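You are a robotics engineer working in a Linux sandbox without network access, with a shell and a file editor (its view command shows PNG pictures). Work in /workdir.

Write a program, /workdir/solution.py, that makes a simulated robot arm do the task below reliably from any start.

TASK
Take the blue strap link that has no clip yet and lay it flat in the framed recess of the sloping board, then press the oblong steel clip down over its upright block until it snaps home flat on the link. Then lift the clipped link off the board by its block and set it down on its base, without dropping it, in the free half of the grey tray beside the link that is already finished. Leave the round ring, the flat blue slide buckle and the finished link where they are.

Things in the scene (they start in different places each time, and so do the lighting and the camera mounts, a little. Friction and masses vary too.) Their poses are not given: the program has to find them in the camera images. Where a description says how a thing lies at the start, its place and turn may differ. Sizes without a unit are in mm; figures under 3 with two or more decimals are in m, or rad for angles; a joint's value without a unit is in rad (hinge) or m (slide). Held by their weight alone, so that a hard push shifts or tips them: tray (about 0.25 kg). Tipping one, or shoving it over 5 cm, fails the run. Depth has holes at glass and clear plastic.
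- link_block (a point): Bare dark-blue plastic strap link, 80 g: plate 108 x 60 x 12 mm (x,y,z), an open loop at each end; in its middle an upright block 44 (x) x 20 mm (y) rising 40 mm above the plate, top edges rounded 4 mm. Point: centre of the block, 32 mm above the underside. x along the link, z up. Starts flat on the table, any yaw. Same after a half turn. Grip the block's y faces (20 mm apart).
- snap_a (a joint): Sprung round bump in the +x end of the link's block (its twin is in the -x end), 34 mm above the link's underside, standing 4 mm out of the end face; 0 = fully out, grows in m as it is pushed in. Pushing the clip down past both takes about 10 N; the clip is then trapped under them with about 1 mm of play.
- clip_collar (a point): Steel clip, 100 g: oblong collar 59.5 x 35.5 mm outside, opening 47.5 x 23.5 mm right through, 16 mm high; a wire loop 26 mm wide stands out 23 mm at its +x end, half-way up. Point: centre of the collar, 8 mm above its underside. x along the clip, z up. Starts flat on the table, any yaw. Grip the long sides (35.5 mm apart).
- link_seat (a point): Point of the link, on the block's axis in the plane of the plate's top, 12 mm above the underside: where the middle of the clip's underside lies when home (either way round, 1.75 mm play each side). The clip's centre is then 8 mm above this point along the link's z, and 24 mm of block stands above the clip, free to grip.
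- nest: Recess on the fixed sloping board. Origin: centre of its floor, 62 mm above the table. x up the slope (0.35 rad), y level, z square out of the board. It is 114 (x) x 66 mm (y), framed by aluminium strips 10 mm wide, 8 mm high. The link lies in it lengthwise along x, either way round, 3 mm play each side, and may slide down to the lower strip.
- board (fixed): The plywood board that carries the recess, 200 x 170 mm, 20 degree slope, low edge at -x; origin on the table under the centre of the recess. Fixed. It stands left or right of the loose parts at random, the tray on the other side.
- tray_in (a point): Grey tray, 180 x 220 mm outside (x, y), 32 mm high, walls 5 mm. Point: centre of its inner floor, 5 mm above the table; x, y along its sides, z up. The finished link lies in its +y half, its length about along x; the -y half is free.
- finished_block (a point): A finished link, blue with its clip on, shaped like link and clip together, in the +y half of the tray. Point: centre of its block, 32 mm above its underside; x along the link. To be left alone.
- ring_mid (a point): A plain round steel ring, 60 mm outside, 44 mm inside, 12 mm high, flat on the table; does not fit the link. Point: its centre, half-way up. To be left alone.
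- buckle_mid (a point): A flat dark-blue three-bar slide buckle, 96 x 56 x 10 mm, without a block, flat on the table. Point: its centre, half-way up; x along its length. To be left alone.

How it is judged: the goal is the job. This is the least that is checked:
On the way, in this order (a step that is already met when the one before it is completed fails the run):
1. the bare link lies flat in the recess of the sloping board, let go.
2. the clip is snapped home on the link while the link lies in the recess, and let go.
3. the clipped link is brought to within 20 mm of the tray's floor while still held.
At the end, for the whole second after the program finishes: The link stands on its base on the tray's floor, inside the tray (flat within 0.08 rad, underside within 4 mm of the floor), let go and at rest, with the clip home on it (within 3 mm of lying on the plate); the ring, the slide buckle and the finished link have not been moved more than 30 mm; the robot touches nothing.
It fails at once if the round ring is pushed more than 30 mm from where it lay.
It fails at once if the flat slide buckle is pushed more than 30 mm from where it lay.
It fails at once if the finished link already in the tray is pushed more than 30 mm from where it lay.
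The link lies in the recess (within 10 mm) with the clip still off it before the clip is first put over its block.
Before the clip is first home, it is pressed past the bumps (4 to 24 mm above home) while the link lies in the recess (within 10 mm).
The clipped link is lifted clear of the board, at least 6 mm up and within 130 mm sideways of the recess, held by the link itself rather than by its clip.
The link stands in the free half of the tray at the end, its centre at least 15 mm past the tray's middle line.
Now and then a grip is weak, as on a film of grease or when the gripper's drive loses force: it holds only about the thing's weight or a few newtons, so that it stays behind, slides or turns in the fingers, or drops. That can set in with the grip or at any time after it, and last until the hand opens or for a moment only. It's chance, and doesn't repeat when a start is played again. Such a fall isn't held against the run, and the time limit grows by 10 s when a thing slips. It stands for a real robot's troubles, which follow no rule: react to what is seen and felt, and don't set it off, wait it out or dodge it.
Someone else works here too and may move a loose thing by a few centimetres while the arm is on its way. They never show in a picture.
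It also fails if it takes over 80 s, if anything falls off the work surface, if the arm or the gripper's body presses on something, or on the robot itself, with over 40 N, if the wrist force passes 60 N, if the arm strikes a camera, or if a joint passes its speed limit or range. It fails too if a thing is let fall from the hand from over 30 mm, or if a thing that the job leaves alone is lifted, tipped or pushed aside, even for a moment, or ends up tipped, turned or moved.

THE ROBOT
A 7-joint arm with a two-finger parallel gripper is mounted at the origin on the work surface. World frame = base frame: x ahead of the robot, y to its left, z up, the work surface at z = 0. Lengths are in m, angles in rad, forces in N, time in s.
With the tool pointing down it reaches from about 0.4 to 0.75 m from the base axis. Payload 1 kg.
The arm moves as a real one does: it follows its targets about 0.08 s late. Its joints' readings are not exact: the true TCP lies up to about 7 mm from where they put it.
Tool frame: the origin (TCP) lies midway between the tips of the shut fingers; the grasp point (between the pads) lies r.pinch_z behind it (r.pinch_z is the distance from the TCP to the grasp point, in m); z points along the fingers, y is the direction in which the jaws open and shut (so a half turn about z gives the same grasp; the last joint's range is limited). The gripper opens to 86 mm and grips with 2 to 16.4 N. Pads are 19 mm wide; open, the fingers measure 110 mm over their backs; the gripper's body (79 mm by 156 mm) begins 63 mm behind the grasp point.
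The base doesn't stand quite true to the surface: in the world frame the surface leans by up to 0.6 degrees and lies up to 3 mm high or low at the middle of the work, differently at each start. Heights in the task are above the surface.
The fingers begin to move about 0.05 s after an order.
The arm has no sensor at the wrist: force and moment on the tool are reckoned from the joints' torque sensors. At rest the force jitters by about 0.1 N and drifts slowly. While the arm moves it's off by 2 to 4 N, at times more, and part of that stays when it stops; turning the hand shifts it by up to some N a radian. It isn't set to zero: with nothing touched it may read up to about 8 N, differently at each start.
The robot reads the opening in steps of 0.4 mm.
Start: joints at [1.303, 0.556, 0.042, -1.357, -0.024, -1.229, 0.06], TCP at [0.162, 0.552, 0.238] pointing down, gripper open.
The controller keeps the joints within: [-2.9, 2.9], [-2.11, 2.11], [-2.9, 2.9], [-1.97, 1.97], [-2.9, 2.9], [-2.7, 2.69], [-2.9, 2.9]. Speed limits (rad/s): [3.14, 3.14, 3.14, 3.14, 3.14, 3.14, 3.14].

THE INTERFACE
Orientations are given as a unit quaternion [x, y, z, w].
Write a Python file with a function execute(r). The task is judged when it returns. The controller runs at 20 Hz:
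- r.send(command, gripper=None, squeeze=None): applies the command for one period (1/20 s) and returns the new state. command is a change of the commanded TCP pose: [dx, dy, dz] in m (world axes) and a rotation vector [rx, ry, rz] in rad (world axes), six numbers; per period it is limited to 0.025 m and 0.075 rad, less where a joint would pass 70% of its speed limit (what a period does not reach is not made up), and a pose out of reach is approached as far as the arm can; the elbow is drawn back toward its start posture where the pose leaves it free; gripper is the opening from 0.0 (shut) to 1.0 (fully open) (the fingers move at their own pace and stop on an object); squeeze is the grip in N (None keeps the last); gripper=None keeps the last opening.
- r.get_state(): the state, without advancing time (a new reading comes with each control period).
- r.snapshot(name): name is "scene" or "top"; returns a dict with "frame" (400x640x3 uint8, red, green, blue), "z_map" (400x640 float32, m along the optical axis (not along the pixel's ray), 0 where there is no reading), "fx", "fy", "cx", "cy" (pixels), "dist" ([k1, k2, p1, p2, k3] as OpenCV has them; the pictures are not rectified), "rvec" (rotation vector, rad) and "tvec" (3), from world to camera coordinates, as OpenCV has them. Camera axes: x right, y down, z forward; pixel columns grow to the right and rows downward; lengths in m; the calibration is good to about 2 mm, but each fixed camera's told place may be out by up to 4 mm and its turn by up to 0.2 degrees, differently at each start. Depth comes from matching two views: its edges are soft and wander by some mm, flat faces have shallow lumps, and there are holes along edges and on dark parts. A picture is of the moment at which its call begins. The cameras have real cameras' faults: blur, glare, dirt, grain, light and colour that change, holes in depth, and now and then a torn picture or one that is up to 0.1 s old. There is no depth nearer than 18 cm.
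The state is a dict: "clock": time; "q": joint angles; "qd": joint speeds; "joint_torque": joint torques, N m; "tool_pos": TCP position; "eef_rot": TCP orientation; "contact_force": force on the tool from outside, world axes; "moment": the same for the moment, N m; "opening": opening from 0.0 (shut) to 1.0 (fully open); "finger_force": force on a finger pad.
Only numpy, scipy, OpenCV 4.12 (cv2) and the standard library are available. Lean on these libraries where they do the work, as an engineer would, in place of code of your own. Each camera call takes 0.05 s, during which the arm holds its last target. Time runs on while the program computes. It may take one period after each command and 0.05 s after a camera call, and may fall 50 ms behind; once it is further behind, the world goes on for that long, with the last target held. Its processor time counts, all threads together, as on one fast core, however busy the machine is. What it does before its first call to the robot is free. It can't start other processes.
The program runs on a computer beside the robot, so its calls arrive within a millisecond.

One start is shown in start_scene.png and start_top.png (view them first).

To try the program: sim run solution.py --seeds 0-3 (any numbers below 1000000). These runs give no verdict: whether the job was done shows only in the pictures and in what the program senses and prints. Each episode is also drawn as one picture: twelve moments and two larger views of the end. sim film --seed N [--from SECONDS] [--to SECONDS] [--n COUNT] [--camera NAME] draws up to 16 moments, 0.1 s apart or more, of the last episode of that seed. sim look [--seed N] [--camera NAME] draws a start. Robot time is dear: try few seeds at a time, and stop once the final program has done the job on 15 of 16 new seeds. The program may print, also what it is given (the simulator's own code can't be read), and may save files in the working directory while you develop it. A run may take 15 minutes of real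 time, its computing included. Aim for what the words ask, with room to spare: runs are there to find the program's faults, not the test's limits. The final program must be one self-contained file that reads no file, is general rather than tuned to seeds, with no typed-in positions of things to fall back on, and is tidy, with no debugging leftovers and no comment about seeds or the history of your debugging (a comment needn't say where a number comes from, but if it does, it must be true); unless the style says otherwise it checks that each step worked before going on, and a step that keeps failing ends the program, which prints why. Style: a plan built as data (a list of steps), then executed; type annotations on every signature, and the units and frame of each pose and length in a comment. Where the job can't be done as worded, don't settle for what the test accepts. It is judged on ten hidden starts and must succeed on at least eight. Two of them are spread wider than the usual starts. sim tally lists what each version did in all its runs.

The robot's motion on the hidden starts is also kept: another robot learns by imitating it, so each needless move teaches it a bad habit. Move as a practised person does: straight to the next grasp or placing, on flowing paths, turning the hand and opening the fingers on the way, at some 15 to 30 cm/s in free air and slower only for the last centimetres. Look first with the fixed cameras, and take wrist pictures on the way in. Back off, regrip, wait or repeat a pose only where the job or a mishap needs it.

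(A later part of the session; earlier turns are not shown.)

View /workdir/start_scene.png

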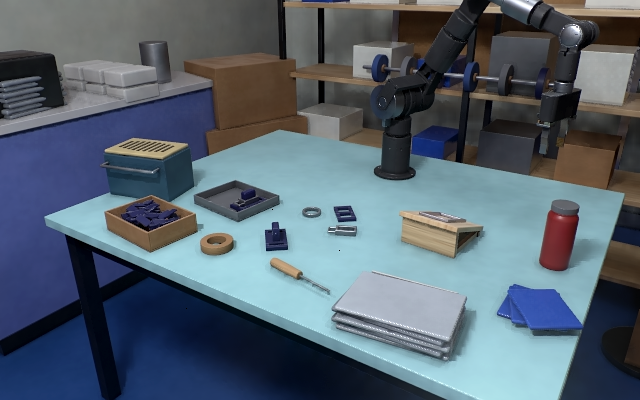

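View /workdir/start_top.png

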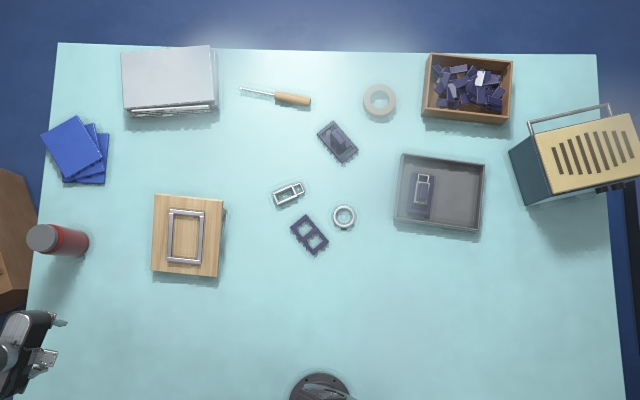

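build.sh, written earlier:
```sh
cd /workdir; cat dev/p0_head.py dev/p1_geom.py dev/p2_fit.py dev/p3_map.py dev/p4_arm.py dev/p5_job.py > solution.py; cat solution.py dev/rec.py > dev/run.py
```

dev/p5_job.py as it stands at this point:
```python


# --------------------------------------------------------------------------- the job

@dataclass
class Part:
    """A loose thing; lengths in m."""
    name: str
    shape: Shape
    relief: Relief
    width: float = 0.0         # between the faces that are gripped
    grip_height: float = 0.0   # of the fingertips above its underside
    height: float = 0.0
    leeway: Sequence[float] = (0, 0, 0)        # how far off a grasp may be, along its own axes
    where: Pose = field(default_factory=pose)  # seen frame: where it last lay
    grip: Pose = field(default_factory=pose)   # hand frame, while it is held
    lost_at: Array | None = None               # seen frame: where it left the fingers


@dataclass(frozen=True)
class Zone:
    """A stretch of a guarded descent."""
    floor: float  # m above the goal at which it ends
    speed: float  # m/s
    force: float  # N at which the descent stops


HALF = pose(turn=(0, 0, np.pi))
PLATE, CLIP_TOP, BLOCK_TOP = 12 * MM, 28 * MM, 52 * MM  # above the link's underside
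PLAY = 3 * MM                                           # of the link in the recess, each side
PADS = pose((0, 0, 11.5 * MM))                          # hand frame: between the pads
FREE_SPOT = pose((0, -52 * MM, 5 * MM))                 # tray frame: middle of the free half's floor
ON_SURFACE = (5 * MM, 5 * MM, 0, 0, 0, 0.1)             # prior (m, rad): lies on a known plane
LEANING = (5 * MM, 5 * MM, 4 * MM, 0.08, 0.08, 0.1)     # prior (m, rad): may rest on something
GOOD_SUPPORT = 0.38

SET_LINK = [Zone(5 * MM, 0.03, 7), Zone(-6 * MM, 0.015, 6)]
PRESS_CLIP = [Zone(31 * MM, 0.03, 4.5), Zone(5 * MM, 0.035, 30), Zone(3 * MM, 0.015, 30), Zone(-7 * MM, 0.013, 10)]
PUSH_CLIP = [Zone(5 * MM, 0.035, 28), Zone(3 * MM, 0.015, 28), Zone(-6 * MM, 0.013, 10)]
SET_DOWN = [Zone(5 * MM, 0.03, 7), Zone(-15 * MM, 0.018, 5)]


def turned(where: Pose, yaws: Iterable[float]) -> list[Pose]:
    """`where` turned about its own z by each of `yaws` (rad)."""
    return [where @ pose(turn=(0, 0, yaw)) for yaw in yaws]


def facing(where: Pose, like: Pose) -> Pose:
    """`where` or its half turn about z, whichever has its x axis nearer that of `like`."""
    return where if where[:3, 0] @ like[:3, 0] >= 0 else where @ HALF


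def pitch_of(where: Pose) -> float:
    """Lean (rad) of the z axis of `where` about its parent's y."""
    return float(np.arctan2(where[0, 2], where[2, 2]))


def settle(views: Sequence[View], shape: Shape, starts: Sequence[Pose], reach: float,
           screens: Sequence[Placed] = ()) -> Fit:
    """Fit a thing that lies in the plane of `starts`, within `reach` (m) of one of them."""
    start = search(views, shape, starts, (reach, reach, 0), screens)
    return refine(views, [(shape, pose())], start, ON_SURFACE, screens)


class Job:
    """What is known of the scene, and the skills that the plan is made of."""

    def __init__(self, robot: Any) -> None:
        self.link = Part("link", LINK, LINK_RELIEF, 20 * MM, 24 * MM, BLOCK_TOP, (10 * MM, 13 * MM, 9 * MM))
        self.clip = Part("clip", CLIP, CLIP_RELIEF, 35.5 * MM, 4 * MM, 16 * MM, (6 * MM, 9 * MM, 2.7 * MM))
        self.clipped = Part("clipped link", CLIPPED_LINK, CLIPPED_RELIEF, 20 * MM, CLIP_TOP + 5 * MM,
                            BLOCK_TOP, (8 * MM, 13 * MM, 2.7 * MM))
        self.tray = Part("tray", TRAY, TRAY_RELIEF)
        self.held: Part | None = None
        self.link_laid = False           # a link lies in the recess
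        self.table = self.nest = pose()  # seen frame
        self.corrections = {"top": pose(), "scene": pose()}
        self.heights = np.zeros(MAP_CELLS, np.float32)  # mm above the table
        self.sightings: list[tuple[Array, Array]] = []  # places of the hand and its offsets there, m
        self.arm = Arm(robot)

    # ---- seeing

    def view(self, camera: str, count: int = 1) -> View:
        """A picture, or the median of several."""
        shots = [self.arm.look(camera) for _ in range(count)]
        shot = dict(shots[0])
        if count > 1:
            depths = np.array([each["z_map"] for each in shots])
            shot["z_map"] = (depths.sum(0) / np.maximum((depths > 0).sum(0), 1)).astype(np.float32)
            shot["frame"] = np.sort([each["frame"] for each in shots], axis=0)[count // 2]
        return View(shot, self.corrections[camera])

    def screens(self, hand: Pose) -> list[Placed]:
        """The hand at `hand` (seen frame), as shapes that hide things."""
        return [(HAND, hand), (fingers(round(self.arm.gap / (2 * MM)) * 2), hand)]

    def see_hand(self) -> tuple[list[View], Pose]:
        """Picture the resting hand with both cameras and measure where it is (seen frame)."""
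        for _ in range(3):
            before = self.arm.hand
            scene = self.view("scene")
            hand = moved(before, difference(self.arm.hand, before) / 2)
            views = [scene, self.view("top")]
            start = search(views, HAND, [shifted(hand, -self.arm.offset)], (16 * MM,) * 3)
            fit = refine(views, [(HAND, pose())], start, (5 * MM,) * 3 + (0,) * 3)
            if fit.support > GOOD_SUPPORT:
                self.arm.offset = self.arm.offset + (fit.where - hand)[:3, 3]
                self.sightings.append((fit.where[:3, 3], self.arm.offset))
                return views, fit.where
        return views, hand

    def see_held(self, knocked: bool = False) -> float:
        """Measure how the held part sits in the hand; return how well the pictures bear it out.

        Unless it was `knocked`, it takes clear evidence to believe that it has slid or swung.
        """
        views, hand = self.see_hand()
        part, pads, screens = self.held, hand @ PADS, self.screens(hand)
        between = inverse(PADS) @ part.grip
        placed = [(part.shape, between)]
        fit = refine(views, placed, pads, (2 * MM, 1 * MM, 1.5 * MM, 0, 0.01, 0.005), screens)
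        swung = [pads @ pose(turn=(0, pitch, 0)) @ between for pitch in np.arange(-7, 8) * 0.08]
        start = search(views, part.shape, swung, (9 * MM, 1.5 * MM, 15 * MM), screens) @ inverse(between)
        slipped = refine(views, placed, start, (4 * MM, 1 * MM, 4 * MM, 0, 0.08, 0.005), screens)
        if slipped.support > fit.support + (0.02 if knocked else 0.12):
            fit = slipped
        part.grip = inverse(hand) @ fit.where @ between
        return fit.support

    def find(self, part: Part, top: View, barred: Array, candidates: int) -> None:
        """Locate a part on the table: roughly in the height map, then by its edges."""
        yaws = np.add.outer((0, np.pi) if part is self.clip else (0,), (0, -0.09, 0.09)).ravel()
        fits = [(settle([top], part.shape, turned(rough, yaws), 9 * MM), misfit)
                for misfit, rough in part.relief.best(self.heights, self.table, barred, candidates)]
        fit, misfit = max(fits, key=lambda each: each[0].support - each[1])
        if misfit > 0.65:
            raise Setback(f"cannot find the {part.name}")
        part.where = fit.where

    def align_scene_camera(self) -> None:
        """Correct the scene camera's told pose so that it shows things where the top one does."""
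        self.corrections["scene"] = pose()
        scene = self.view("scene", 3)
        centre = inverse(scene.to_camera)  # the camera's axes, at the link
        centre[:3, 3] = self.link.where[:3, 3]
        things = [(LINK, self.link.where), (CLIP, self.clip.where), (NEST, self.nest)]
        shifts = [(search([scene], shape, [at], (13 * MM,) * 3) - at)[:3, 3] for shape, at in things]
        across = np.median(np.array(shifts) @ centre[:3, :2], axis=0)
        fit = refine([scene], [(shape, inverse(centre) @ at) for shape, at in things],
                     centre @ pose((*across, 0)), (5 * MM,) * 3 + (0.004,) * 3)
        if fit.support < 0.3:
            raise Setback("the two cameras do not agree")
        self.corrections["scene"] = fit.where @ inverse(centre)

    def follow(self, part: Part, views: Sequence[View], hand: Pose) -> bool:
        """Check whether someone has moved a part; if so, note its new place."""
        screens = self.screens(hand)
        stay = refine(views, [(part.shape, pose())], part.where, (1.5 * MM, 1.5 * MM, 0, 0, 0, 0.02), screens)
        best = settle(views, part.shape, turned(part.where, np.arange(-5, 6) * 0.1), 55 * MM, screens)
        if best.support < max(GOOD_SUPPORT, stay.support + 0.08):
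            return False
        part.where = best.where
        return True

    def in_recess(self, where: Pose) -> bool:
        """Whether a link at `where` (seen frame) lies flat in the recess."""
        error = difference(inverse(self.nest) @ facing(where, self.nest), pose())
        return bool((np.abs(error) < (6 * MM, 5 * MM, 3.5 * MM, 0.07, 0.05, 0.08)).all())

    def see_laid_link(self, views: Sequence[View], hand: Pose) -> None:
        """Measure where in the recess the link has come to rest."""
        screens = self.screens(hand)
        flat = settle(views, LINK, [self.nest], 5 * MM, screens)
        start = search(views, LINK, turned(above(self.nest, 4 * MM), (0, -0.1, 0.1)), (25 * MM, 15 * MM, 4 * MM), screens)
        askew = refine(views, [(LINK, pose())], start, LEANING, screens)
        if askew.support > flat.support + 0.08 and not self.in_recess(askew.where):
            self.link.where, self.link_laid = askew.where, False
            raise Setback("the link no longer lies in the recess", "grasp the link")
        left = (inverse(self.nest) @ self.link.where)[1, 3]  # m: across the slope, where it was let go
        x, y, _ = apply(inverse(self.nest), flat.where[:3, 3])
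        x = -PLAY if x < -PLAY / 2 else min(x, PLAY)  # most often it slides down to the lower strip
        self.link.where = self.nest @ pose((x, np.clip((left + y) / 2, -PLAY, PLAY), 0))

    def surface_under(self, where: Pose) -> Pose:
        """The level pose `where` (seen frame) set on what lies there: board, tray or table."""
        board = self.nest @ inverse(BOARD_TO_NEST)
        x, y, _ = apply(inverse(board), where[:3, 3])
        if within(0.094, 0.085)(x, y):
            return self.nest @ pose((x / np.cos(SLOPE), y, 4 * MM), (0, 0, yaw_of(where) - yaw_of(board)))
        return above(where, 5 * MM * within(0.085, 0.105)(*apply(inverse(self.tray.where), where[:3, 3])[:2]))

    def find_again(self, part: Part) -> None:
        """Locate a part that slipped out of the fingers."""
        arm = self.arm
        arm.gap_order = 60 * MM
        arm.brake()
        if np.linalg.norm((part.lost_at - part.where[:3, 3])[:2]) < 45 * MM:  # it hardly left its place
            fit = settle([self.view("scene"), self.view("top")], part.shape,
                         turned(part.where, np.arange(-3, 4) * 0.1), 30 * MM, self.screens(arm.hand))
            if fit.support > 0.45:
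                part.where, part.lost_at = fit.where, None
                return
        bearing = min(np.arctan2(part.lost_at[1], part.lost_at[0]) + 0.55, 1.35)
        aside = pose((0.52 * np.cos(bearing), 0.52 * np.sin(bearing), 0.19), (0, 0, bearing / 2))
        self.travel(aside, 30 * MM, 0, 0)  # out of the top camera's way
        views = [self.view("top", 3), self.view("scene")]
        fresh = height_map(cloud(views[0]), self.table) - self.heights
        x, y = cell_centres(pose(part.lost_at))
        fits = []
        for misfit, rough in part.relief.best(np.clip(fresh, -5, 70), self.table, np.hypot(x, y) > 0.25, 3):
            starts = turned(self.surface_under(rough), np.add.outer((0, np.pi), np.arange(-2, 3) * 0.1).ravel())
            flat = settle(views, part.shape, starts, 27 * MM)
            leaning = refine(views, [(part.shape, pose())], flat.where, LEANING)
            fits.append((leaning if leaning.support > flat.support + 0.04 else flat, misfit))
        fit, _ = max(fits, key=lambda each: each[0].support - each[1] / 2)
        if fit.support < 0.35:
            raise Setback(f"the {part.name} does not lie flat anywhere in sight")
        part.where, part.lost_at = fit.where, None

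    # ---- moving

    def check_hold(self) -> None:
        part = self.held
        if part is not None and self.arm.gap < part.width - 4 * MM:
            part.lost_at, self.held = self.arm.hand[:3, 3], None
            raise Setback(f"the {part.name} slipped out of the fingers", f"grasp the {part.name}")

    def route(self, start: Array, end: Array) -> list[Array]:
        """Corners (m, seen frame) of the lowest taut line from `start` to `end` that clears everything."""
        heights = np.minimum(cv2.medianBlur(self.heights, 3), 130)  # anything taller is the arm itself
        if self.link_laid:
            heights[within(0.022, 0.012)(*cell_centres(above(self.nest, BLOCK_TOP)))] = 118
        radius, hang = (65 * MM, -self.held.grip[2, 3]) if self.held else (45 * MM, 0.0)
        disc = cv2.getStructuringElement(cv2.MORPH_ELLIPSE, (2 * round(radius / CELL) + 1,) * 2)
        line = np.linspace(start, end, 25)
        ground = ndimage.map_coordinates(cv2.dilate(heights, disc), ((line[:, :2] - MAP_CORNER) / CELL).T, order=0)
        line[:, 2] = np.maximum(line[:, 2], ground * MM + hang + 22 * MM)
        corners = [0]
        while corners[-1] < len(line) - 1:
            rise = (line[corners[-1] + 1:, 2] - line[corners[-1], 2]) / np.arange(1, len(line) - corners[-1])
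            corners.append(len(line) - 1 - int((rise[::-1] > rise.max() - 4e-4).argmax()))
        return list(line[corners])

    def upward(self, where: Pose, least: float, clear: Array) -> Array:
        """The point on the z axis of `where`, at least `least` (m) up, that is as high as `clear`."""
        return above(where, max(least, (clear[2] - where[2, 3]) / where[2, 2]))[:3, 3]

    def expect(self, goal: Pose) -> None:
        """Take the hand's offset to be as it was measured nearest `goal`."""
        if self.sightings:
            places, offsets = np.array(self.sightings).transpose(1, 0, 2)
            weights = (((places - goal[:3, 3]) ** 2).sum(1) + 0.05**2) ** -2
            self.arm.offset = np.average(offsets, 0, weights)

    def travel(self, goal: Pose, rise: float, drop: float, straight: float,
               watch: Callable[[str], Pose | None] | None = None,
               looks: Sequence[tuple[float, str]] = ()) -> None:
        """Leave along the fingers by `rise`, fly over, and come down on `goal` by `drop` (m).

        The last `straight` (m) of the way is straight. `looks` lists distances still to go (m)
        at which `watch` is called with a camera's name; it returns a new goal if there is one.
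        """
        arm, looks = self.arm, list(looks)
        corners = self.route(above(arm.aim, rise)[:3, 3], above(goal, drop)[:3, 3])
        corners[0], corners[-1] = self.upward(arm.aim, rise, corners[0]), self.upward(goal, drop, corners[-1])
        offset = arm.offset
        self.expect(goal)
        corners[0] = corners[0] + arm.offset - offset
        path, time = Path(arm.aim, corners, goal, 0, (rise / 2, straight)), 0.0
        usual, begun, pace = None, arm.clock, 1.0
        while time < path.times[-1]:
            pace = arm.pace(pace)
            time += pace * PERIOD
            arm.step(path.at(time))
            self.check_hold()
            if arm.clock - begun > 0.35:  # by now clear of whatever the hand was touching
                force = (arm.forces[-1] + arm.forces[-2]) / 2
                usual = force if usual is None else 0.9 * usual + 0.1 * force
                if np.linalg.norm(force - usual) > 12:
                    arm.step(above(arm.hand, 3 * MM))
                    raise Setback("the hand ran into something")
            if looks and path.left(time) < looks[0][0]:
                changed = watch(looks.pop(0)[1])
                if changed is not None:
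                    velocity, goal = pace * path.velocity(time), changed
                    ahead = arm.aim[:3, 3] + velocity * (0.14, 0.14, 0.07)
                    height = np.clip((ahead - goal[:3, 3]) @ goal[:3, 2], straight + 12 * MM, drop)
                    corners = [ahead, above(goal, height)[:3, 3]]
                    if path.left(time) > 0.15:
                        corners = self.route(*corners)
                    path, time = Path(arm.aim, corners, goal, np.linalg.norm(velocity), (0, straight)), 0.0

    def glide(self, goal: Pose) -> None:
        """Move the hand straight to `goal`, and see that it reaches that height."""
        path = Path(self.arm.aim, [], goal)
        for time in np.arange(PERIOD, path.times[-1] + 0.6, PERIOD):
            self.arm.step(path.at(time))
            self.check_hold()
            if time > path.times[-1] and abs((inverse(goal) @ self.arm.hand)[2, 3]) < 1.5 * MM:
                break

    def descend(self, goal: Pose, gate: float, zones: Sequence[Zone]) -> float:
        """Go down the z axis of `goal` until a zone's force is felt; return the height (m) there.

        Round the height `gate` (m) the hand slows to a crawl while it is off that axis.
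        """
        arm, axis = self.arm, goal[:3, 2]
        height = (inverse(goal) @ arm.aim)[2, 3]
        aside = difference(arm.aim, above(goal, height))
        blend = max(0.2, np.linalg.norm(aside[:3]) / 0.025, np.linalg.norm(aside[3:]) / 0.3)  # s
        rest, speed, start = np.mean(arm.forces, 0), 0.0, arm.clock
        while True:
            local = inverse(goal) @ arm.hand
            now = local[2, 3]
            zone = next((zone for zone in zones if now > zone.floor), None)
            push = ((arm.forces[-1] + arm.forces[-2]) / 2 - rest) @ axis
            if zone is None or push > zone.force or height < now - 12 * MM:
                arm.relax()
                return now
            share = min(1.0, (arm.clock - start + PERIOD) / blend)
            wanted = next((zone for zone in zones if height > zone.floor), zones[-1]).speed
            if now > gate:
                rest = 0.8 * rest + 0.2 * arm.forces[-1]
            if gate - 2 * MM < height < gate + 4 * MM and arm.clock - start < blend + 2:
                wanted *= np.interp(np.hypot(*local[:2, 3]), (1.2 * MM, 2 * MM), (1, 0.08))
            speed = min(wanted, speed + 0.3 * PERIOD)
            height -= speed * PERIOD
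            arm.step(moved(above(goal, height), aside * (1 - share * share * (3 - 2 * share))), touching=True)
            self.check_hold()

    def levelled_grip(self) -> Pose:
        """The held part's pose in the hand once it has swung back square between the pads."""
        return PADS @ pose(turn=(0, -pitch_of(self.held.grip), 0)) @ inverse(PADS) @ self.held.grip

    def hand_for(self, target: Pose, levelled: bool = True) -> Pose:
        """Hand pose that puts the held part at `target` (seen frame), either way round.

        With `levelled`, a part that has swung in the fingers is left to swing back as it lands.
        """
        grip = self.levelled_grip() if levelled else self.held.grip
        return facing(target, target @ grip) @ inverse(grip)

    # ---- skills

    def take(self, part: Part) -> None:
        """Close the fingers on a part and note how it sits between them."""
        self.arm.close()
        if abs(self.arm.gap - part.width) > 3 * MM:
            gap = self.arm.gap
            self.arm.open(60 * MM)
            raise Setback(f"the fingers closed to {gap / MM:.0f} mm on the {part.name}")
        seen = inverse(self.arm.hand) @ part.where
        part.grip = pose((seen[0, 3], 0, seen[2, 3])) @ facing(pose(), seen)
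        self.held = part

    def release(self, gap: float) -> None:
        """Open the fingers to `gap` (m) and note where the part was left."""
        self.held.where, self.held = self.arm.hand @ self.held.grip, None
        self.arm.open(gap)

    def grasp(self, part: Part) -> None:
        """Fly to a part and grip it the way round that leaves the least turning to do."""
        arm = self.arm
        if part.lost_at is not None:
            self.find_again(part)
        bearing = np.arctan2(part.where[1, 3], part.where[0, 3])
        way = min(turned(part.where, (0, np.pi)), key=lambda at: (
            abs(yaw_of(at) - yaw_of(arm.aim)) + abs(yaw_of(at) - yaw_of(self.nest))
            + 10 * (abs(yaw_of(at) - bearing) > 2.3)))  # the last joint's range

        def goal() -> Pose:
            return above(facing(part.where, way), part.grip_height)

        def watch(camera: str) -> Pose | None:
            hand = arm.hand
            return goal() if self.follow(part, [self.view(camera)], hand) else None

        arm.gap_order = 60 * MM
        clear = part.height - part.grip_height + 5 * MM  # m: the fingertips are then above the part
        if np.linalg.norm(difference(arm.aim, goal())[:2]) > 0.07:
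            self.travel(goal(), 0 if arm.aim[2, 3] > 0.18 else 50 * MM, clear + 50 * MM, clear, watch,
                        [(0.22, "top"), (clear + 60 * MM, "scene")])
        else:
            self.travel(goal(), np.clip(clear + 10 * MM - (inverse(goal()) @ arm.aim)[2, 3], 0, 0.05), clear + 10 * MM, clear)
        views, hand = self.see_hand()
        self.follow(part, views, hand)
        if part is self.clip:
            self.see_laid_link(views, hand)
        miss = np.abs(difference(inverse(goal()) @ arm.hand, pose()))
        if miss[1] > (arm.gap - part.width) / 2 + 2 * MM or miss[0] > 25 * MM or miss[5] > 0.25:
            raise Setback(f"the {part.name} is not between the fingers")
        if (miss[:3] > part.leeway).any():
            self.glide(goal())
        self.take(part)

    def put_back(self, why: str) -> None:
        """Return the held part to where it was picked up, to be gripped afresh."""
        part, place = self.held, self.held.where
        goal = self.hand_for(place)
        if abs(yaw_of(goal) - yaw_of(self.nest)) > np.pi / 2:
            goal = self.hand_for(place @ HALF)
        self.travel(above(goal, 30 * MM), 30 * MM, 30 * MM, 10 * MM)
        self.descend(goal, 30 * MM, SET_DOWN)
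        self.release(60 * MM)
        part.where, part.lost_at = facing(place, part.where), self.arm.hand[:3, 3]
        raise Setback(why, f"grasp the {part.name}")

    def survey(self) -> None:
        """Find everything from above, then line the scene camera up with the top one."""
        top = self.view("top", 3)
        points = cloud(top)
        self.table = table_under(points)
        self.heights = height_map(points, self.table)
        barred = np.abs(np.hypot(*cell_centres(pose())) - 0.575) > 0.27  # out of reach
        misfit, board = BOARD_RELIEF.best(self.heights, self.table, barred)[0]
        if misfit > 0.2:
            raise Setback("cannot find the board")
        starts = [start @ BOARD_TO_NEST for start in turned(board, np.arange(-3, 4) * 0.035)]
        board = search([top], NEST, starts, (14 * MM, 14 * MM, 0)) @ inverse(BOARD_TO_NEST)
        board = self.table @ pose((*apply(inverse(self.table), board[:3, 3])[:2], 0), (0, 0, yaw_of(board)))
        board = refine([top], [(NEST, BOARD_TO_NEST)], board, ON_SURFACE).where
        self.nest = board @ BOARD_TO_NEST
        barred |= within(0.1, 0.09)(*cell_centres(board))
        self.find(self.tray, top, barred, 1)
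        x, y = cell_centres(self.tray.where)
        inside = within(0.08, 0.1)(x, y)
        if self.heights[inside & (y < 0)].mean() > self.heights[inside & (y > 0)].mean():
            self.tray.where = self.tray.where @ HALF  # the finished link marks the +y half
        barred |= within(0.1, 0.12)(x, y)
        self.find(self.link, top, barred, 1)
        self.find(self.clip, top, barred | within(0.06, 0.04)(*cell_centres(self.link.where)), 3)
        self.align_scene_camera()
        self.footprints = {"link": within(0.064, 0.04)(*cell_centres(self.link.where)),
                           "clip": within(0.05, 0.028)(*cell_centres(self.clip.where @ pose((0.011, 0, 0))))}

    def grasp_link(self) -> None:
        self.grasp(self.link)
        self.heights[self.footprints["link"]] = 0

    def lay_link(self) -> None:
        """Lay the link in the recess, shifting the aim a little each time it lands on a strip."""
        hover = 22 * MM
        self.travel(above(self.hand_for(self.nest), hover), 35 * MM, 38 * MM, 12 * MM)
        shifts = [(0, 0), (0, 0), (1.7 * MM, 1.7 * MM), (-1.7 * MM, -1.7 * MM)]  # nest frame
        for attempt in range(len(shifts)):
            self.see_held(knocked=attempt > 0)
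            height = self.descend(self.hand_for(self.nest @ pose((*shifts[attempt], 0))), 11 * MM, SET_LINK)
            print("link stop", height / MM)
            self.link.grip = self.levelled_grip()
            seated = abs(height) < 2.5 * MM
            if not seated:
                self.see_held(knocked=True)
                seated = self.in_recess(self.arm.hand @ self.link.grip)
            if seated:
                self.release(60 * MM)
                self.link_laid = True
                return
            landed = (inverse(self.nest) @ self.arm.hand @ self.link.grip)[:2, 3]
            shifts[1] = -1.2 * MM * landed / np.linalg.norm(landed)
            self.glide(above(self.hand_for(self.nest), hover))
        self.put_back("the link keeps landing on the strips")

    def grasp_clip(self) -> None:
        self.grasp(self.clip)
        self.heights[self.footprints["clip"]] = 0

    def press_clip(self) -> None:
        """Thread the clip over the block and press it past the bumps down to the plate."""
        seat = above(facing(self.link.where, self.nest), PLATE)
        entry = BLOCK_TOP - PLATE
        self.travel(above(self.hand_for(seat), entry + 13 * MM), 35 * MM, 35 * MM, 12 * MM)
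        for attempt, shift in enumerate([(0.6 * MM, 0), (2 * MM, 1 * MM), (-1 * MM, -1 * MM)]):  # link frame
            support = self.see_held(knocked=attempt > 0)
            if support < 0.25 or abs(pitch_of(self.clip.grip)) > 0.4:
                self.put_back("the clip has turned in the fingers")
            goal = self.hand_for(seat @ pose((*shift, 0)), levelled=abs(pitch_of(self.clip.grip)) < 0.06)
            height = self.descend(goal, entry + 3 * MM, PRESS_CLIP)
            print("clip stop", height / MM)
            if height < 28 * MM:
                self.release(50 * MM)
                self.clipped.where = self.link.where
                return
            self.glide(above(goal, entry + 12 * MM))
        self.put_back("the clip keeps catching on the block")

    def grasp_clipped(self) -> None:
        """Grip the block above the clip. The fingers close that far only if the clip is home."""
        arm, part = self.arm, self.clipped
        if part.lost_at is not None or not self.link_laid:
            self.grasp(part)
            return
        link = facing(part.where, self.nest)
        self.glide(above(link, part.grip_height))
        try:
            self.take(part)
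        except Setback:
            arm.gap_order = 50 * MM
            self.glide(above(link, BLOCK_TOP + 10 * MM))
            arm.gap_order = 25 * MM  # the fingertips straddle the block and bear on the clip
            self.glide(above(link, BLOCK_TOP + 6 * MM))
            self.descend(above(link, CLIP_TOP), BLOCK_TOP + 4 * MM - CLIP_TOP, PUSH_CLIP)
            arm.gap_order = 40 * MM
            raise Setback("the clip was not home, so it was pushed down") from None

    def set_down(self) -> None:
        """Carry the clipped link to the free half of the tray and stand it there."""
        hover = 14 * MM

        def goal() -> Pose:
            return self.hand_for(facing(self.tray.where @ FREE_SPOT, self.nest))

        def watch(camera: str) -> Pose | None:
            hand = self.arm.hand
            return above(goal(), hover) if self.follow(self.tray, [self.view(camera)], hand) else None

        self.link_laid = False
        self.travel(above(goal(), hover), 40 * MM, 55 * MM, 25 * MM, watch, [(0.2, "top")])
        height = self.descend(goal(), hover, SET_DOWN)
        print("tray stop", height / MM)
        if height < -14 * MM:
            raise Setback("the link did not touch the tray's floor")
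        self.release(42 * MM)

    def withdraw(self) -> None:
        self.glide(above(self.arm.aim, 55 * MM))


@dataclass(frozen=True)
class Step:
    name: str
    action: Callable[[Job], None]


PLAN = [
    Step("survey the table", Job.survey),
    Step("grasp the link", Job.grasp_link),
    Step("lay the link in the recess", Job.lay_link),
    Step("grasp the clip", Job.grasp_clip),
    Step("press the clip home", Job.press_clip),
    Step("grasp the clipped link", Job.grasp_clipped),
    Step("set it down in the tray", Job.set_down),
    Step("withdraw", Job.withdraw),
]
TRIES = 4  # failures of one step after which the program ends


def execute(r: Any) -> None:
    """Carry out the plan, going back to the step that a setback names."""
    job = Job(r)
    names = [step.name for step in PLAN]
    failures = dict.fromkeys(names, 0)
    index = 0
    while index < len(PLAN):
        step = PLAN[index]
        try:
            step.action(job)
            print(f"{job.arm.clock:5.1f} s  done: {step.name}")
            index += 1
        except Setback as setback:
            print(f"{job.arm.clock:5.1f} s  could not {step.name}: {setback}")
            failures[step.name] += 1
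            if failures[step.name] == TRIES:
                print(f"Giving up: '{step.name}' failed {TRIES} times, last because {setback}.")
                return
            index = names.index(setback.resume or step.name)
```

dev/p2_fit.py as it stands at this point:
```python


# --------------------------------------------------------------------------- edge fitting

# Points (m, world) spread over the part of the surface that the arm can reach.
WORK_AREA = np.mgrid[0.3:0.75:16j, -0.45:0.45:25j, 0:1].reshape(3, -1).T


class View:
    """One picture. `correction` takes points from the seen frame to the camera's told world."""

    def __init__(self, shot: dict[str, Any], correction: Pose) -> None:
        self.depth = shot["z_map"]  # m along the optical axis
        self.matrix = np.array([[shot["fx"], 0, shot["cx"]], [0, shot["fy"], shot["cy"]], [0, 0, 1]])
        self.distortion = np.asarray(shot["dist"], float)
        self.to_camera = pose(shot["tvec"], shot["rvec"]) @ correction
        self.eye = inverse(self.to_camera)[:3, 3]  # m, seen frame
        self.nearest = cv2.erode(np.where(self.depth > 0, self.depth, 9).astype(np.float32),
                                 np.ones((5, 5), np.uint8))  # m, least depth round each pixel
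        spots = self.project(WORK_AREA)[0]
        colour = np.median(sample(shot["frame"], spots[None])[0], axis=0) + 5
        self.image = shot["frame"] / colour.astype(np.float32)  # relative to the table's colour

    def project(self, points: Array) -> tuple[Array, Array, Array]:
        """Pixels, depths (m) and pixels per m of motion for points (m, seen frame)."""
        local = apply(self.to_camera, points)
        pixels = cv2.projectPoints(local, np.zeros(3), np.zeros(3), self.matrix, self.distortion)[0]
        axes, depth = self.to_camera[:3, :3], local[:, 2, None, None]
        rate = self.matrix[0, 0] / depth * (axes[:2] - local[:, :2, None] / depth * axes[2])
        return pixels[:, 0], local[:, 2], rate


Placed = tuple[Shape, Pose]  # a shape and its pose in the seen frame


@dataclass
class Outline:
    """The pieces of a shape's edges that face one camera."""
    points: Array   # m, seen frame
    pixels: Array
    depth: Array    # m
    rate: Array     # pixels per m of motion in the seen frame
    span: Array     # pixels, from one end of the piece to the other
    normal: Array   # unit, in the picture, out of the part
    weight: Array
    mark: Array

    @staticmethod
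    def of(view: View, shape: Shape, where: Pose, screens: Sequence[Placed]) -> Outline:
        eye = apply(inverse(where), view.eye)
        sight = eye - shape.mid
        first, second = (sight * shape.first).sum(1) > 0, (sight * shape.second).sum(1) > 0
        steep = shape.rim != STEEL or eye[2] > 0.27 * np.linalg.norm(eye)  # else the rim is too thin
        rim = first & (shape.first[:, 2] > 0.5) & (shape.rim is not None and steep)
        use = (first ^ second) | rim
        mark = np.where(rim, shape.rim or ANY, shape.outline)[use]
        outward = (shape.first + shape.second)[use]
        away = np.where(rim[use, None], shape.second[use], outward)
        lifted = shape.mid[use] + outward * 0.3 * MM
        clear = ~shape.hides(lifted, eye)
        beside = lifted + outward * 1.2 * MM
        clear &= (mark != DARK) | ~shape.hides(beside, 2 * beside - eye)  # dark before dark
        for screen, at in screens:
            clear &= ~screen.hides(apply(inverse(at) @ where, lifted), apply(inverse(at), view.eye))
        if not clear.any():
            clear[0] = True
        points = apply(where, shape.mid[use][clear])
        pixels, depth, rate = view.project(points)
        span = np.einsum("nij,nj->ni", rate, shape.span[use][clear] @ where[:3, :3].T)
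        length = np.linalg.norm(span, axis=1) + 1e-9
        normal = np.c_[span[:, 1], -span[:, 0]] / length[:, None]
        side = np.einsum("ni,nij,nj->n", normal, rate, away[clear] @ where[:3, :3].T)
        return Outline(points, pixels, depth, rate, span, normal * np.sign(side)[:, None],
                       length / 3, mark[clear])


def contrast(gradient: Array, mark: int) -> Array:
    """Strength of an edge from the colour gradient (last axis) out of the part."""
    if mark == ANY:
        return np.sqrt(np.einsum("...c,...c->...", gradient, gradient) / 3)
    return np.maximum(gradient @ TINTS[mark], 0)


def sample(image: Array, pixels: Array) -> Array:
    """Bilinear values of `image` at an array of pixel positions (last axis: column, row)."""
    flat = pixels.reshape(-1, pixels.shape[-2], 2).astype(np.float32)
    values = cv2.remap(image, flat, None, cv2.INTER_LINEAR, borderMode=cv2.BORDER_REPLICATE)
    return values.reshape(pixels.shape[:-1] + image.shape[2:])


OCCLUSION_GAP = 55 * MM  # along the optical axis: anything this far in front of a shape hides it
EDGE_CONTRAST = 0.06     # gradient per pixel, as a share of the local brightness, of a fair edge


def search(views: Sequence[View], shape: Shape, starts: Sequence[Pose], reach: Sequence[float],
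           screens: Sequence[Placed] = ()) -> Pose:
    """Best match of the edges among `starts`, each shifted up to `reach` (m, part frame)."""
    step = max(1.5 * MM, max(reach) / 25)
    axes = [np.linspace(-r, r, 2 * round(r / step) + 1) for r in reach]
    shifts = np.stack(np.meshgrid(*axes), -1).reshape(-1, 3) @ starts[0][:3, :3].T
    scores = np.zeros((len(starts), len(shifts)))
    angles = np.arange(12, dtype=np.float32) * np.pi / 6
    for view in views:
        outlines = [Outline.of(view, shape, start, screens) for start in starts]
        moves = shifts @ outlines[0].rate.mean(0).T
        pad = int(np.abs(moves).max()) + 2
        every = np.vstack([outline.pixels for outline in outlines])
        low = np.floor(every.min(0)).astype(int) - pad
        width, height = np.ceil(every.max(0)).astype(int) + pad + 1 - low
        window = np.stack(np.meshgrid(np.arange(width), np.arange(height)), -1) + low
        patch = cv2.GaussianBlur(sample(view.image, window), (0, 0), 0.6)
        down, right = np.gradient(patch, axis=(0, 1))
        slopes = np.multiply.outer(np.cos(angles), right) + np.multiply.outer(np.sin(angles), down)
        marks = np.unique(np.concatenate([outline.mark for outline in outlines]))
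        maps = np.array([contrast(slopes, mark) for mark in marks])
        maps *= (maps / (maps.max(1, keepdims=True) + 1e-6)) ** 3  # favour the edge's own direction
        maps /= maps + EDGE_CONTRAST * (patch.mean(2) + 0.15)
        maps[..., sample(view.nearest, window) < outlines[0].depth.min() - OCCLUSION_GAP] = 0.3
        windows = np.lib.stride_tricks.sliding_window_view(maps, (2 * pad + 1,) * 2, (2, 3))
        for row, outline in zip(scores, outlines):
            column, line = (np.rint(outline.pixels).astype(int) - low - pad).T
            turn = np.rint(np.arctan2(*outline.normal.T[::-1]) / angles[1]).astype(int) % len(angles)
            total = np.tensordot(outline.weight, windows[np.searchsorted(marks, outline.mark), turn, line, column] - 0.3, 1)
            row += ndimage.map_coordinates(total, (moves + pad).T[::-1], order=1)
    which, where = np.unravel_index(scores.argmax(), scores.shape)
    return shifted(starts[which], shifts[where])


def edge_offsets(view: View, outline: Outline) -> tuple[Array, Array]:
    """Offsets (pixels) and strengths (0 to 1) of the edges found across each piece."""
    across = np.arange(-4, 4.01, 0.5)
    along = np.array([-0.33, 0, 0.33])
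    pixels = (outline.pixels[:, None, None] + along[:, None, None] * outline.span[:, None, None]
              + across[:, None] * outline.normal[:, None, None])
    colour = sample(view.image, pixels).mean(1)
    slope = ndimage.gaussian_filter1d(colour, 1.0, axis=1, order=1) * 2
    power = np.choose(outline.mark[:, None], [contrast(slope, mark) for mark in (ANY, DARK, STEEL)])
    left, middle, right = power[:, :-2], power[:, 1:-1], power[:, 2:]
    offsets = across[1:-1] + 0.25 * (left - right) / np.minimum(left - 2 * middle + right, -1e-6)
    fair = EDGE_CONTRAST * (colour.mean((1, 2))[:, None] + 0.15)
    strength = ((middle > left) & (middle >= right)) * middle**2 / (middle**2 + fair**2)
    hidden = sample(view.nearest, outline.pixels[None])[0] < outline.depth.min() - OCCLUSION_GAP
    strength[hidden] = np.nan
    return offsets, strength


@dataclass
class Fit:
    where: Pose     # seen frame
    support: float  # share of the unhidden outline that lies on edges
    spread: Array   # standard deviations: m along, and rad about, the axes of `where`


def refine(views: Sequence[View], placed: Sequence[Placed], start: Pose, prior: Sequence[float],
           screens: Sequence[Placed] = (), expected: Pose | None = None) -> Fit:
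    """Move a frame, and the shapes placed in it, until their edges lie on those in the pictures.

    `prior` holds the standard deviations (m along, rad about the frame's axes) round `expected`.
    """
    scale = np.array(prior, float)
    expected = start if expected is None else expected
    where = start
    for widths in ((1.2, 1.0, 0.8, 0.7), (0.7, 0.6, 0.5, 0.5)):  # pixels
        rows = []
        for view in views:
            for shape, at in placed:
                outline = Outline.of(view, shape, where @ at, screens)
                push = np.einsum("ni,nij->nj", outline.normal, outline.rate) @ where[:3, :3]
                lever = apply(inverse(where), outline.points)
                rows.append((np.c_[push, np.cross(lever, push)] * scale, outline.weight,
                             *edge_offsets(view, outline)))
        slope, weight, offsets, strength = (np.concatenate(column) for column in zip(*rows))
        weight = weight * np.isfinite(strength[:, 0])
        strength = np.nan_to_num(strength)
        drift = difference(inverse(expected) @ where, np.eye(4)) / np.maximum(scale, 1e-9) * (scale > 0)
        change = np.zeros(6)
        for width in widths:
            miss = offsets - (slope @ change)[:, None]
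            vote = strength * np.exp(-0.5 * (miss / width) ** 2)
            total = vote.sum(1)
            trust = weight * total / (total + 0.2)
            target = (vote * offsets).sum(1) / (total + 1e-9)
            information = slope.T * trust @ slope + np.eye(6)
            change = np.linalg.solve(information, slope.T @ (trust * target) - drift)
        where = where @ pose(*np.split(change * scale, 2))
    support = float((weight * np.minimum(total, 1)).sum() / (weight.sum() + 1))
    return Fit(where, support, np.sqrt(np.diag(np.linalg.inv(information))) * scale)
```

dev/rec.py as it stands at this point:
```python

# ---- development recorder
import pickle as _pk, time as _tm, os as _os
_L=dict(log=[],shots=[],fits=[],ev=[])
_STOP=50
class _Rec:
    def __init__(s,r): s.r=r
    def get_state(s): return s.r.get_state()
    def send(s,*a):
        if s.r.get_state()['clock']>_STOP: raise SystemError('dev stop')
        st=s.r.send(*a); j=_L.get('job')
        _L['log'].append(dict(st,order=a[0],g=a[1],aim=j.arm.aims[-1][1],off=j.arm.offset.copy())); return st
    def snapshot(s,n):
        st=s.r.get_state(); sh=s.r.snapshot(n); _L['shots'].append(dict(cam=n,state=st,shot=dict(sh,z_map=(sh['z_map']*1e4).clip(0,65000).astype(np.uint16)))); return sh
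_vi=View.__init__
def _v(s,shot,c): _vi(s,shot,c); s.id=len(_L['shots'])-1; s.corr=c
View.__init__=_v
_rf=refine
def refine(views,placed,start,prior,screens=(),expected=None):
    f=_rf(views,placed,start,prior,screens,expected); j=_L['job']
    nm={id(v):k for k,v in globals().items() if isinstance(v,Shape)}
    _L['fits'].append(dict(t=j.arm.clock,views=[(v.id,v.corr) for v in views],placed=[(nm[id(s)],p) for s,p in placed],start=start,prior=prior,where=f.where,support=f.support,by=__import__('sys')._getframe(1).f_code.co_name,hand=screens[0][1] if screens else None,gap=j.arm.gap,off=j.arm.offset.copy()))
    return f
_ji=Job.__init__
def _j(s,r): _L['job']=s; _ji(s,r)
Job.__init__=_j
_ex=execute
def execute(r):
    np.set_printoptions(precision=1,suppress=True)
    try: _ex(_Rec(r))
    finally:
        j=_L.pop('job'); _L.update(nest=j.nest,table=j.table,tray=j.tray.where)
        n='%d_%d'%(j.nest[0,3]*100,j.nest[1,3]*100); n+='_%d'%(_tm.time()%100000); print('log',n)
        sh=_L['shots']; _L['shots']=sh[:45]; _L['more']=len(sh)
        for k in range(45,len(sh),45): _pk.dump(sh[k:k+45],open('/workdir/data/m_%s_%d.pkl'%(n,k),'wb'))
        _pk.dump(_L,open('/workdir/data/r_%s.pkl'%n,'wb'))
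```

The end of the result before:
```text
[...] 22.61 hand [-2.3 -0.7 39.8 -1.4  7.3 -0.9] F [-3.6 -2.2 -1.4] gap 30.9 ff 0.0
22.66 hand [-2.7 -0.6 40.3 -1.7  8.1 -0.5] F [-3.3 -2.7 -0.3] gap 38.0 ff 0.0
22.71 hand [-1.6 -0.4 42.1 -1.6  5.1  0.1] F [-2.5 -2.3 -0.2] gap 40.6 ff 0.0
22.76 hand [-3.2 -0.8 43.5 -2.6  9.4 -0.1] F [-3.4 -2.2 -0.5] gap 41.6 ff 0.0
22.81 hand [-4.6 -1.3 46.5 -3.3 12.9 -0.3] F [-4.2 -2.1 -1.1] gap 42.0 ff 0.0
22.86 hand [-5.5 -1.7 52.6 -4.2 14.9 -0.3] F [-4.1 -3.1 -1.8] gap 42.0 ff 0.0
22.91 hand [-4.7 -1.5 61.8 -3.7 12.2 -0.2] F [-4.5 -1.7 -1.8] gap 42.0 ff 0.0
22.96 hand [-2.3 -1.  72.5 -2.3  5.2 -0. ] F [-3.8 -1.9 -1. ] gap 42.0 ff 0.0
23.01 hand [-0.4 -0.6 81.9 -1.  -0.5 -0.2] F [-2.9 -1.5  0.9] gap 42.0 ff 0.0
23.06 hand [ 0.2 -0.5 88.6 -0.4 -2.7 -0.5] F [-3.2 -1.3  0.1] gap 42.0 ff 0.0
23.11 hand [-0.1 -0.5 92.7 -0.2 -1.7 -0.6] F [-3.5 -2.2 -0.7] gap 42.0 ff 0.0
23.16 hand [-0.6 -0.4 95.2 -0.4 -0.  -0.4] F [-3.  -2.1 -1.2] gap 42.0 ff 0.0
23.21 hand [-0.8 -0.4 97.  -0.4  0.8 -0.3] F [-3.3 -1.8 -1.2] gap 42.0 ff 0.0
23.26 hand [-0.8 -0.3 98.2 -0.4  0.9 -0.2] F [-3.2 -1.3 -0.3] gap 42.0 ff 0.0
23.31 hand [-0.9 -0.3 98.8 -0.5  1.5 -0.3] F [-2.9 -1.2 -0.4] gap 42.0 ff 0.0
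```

```bash
cd /workdir/dev && cat ed.py && python3 - <<'E'
from ed import F
with F('p5_job.py') as f:
    f.rep('''    lost_at: Array | None = None               # seen frame: where it left the fingers
''','''    lost_at: Array | None = None               # seen frame: where it left the fingers
    cells: Array | None = None                 # of the height map, that it covers at the start
''')
    f.rep('''        between = inverse(PADS) @ part.grip
''','''        between = inverse(PADS) @ part.grip
        between[1, 3] = 0  # the fingers centre it
''')
    f.rep('''        usual, begun, pace = None, arm.clock, 1.0
        while time < path.times[-1]:
            pace = arm.pace(pace)
            time += pace * PERIOD
''','''        usual, begun, pace, looking = None, arm.clock, 1.0, False
        while time < path.times[-1]:
            looked, looking = looking, bool(looks) and path.left(time) < looks[0][0]
            pace = arm.pace(pace)
            time += pace * PERIOD * (1.5 if looking or looked else 1)  # makes up for the picture's pause
''')
    f.rep("            if looks and path.left(time) < looks[0][0]:\n","            if looking:\n")
    f.cut('    def levelled_grip(self)','    # ---- skills','''    def hand_for(self, target: Pose) -> Pose:
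        """Hand pose that puts the held part at `target`, either way round (both seen frame)."""
        return facing(target, target @ self.held.grip) @ inverse(self.held.grip)

''')
    f.rep('''        self.held = part

''','''        self.held = part
        if part.cells is not None:
            self.heights[part.cells] = 0

''')
    f.cut('        self.footprints = {','    def grasp_link','''        self.link.cells = within(0.064, 0.04)(*cell_centres(self.link.where))
        self.clip.cells = within(0.05, 0.028)(*cell_centres(self.clip.where @ pose((0.011, 0, 0))))

''')
    f.rep('        self.heights[self.footprints["link"]] = 0\n','')
    f.rep('        self.heights[self.footprints["clip"]] = 0\n','')
    f.cut('    def lay_link','    def grasp_clip(','''    def lay_link(self) -> None:
        """Lay the link in the recess, correcting the aim each time it lands on a strip."""
        link, hover = self.link, 22 * MM
        aim = np.array([LINK_AIM, 0, 0])  # m, nest frame
        self.travel(above(self.hand_for(self.nest @ pose(aim)), hover), 35 * MM, 38 * MM, 12 * MM)
        for attempt in range(5):
            self.see_held(knocked=attempt > 0)
            swing = pitch_of(link.grip)  # the hand makes up for a little; the rest swings back on landing
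            link.grip = PADS @ pose(turn=(0, np.clip(swing, -0.12, 0.12) - swing, 0)) @ inverse(PADS) @ link.grip
            height = self.descend(self.hand_for(self.nest @ pose(aim)), 11 * MM, SET_LINK)
            if abs(height) > 2.5 * MM:
                self.see_held(knocked=True)
            landed = facing(self.arm.hand @ link.grip, self.nest)
            if self.in_recess(landed):
                self.release(60 * MM)
                self.link_laid = True
                return
            landed = inverse(self.nest) @ landed
            if abs(pitch_of(landed)) > 0.035:  # one end is propped up
                aim[0] += np.copysign(1.8 * MM, pitch_of(landed))
            else:                              # it lies on a side strip
                aim[1] = -np.copysign(1.8 * MM, aim[1] or landed[1, 3])
            self.glide(above(self.hand_for(self.nest @ pose(aim)), 18 * MM))
        self.put_back("the link keeps landing on the strips")

''')
    f.rep(', levelled=abs(pitch_of(self.clip.grip)) < 0.06)',')')
    f.rep('            print("clip stop", height / MM)\n','')
    f.rep('        print("tray stop", height / MM)\n','')
    f.rep('GOOD_SUPPORT = 0.38\n','''GOOD_SUPPORT = 0.38
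LINK_AIM = -1.6 * MM  # nest x: the pictures put the held link about this far down the slope from where it is
''')
with F('p2_fit.py') as f:
    f.rep('    spread: Array   # standard deviations: m along, and rad about, the axes of `where`\n','')
    f.rep('screens: Sequence[Placed] = (), expected: Pose | None = None) -> Fit:','screens: Sequence[Placed] = ()) -> Fit:')
    f.rep("round `expected`.","round `start`.")
    f.rep("    expected = start if expected is None else expected\n","")
    f.rep("inverse(expected) @ where","inverse(start) @ where")
    f.rep("return Fit(where, support, np.sqrt(np.diag(np.linalg.inv(information))) * scale)","return Fit(where, support)")
with F('rec.py') as f:
    f.rep("screens=(),expected=None):","screens=()):")
    f.rep("screens,expected)","screens)")
    f.rep("_STOP=50","_STOP=60")
    f.rep("_ex=execute","""_de=Job.descend
def _d(s,*a):
    h=_de(s,*a); print('  %.1f stop %s %.1f'%(s.arm.clock,s.held.name if s.held else '-',h/MM)); return h
Job.descend=_d
_ex=execute""")
E
cat > faults.py <<'E'

# ---- development fault injection: FAULTS maps the nest's place to (part, kind, delay)
_snd=_Rec.send; _FS={}
def _send(s,order,g,sq):
    j=_L['job']; t=j.arm.clock
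    key=min(FAULTS,key=lambda k:np.hypot(k[0]-j.nest[0,3]*100,k[1]-j.nest[1,3]*100))
    for i,(name,kind,when) in enumerate(FAULTS[key]):
        st=_FS.setdefault(i,{})
        if j.held is not None and j.held.name==name: st.setdefault('t0',t)
        if 't0' in st and not st.get('over'):
            if 'on' not in st:
                loc=inverse(j.nest)@j.arm.hand
                if (t-st['t0']>when if when>=0 else np.hypot(*loc[:2,3])<.015 and loc[2,3]<-when*MM): st['on']=t; print('  FAULT',name,kind,'%.1f'%t)
            if 'on' in st:
                if kind=='drop':
                    if t-st['on']<.2: g=(j.held.width+.004)/FULL_GAP if j.held else g
                    else: st['over']=True
                if kind=='weak':
                    if g>0: st['over']=True
                    else: sq=2.0
    return _snd(s,order,g,sq)
_Rec.send=_send
E
cat > gof.sh <<'E'
cd /workdir/dev; sh build.sh; (cat run.py faults.py; echo "FAULTS=$2") > run2.py; cd ..; sim run dev/run2.py --seeds $1 | grep -v -e 'done: [sgpl]' -e printed -e drawn | sed 's/(forces smoothed.*limit)//'
E
sh gof.sh 5-8 "{(38,-30):[('link','drop',1.3)],(60,36):[('clip','weak',0)],(47,-37):[('clip','drop',1.4)],(49,27):[('clipped link','drop',1.6)]}"
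```

```text
class F:
    def __init__(s,n): s.n='/workdir/dev/'+n; s.s=open(s.n).read()
    def rep(s,a,b):
        assert s.s.count(a)==1,(s.s.count(a),a); s.s=s.s.replace(a,b); return s
    def cut(s,a,b,new):
        i=s.s.index(a); j=s.s.index(b,i); s.s=s.s[:i]+new+s.s[j:]; return s
    def __enter__(s): return s
    def __exit__(s,t,*a):
        if t is None: open(s.n,'w').write(s.s)
seed 5: ran (35.88 s, 0.47 s of it while the program computed)
  peaks : {'wrist_N': 43.77, 'joint_speed': 0.68}
      FAULT link drop 6.3
      6.6 s  could not lay the link in the recess: the link slipped out of the fingers
     12.2 s  could not grasp the link: the hand ran into something
     13.1 s  could not grasp the link: the hand ran into something
      19.5 stop link 8.2
      21.6 stop link 7.9
      23.6 stop link 8.3
      25.4 stop link 8.1
      27.2 stop link 8.2
      31.9 stop link 2.4
     32.0 s  could not lay the link in the recess: the link keeps landing on the strips
     33.4 s  could not grasp the link: the hand ran into something
     34.5 s  could not grasp the link: the link is not between the fingers
    Giving up: 'grasp the link' failed 4 times, last because the link is not between the fingers.
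    log 37_-29_18846
seed 6: ran (25.65 s, 0.4 s of it while the program computed)
  peaks : {'wrist_N': 14.91, 'joint_speed': 0.47}
      7.4 stop link 5.1
      9.7 stop link 0.6
      FAULT clip weak 12.8
      18.0 stop clip -6.3
      23.4 stop clipped link 3.1
     24.4 s  done: withdraw
    log 60_36_18821
seed 7: ran (21.37 s, 0.32 s of it while the program computed)
  peaks : {'wrist_N': 18.92, 'joint_speed': 0.34}
      8.1 stop link 0.7
      FAULT clip drop 13.2
     13.7 s  could not press the clip home: the clip slipped out of the fingers
     18.1 s  could not grasp the clip: the hand ran into something
     18.8 s  could not grasp the clip: the hand ran into something
     19.4 s  could not grasp the clip: the hand ran into something
     20.1 s  could not grasp the clip: the hand ran into something
    Giving up: 'grasp the clip' failed 4 times, last because the hand ran into something.
    log 46_-36_18787
seed 8: ran (28.27 s, 0.37 s of it while the program computed)
  peaks : {'wrist_N': 14.68, 'joint_speed': 0.3}; upsets: ['link was moved 16 mm at 3.3 s']
      8.7 stop link 0.7
      15.6 stop clip 0.4
      FAULT clipped link drop 18.0
     18.4 s  could not set it down in the tray: the clipped link slipped out of the fingers
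      26.1 stop clipped link -1.0
     27.0 s  done: withdraw
    log 48_26_18818
4 run
```

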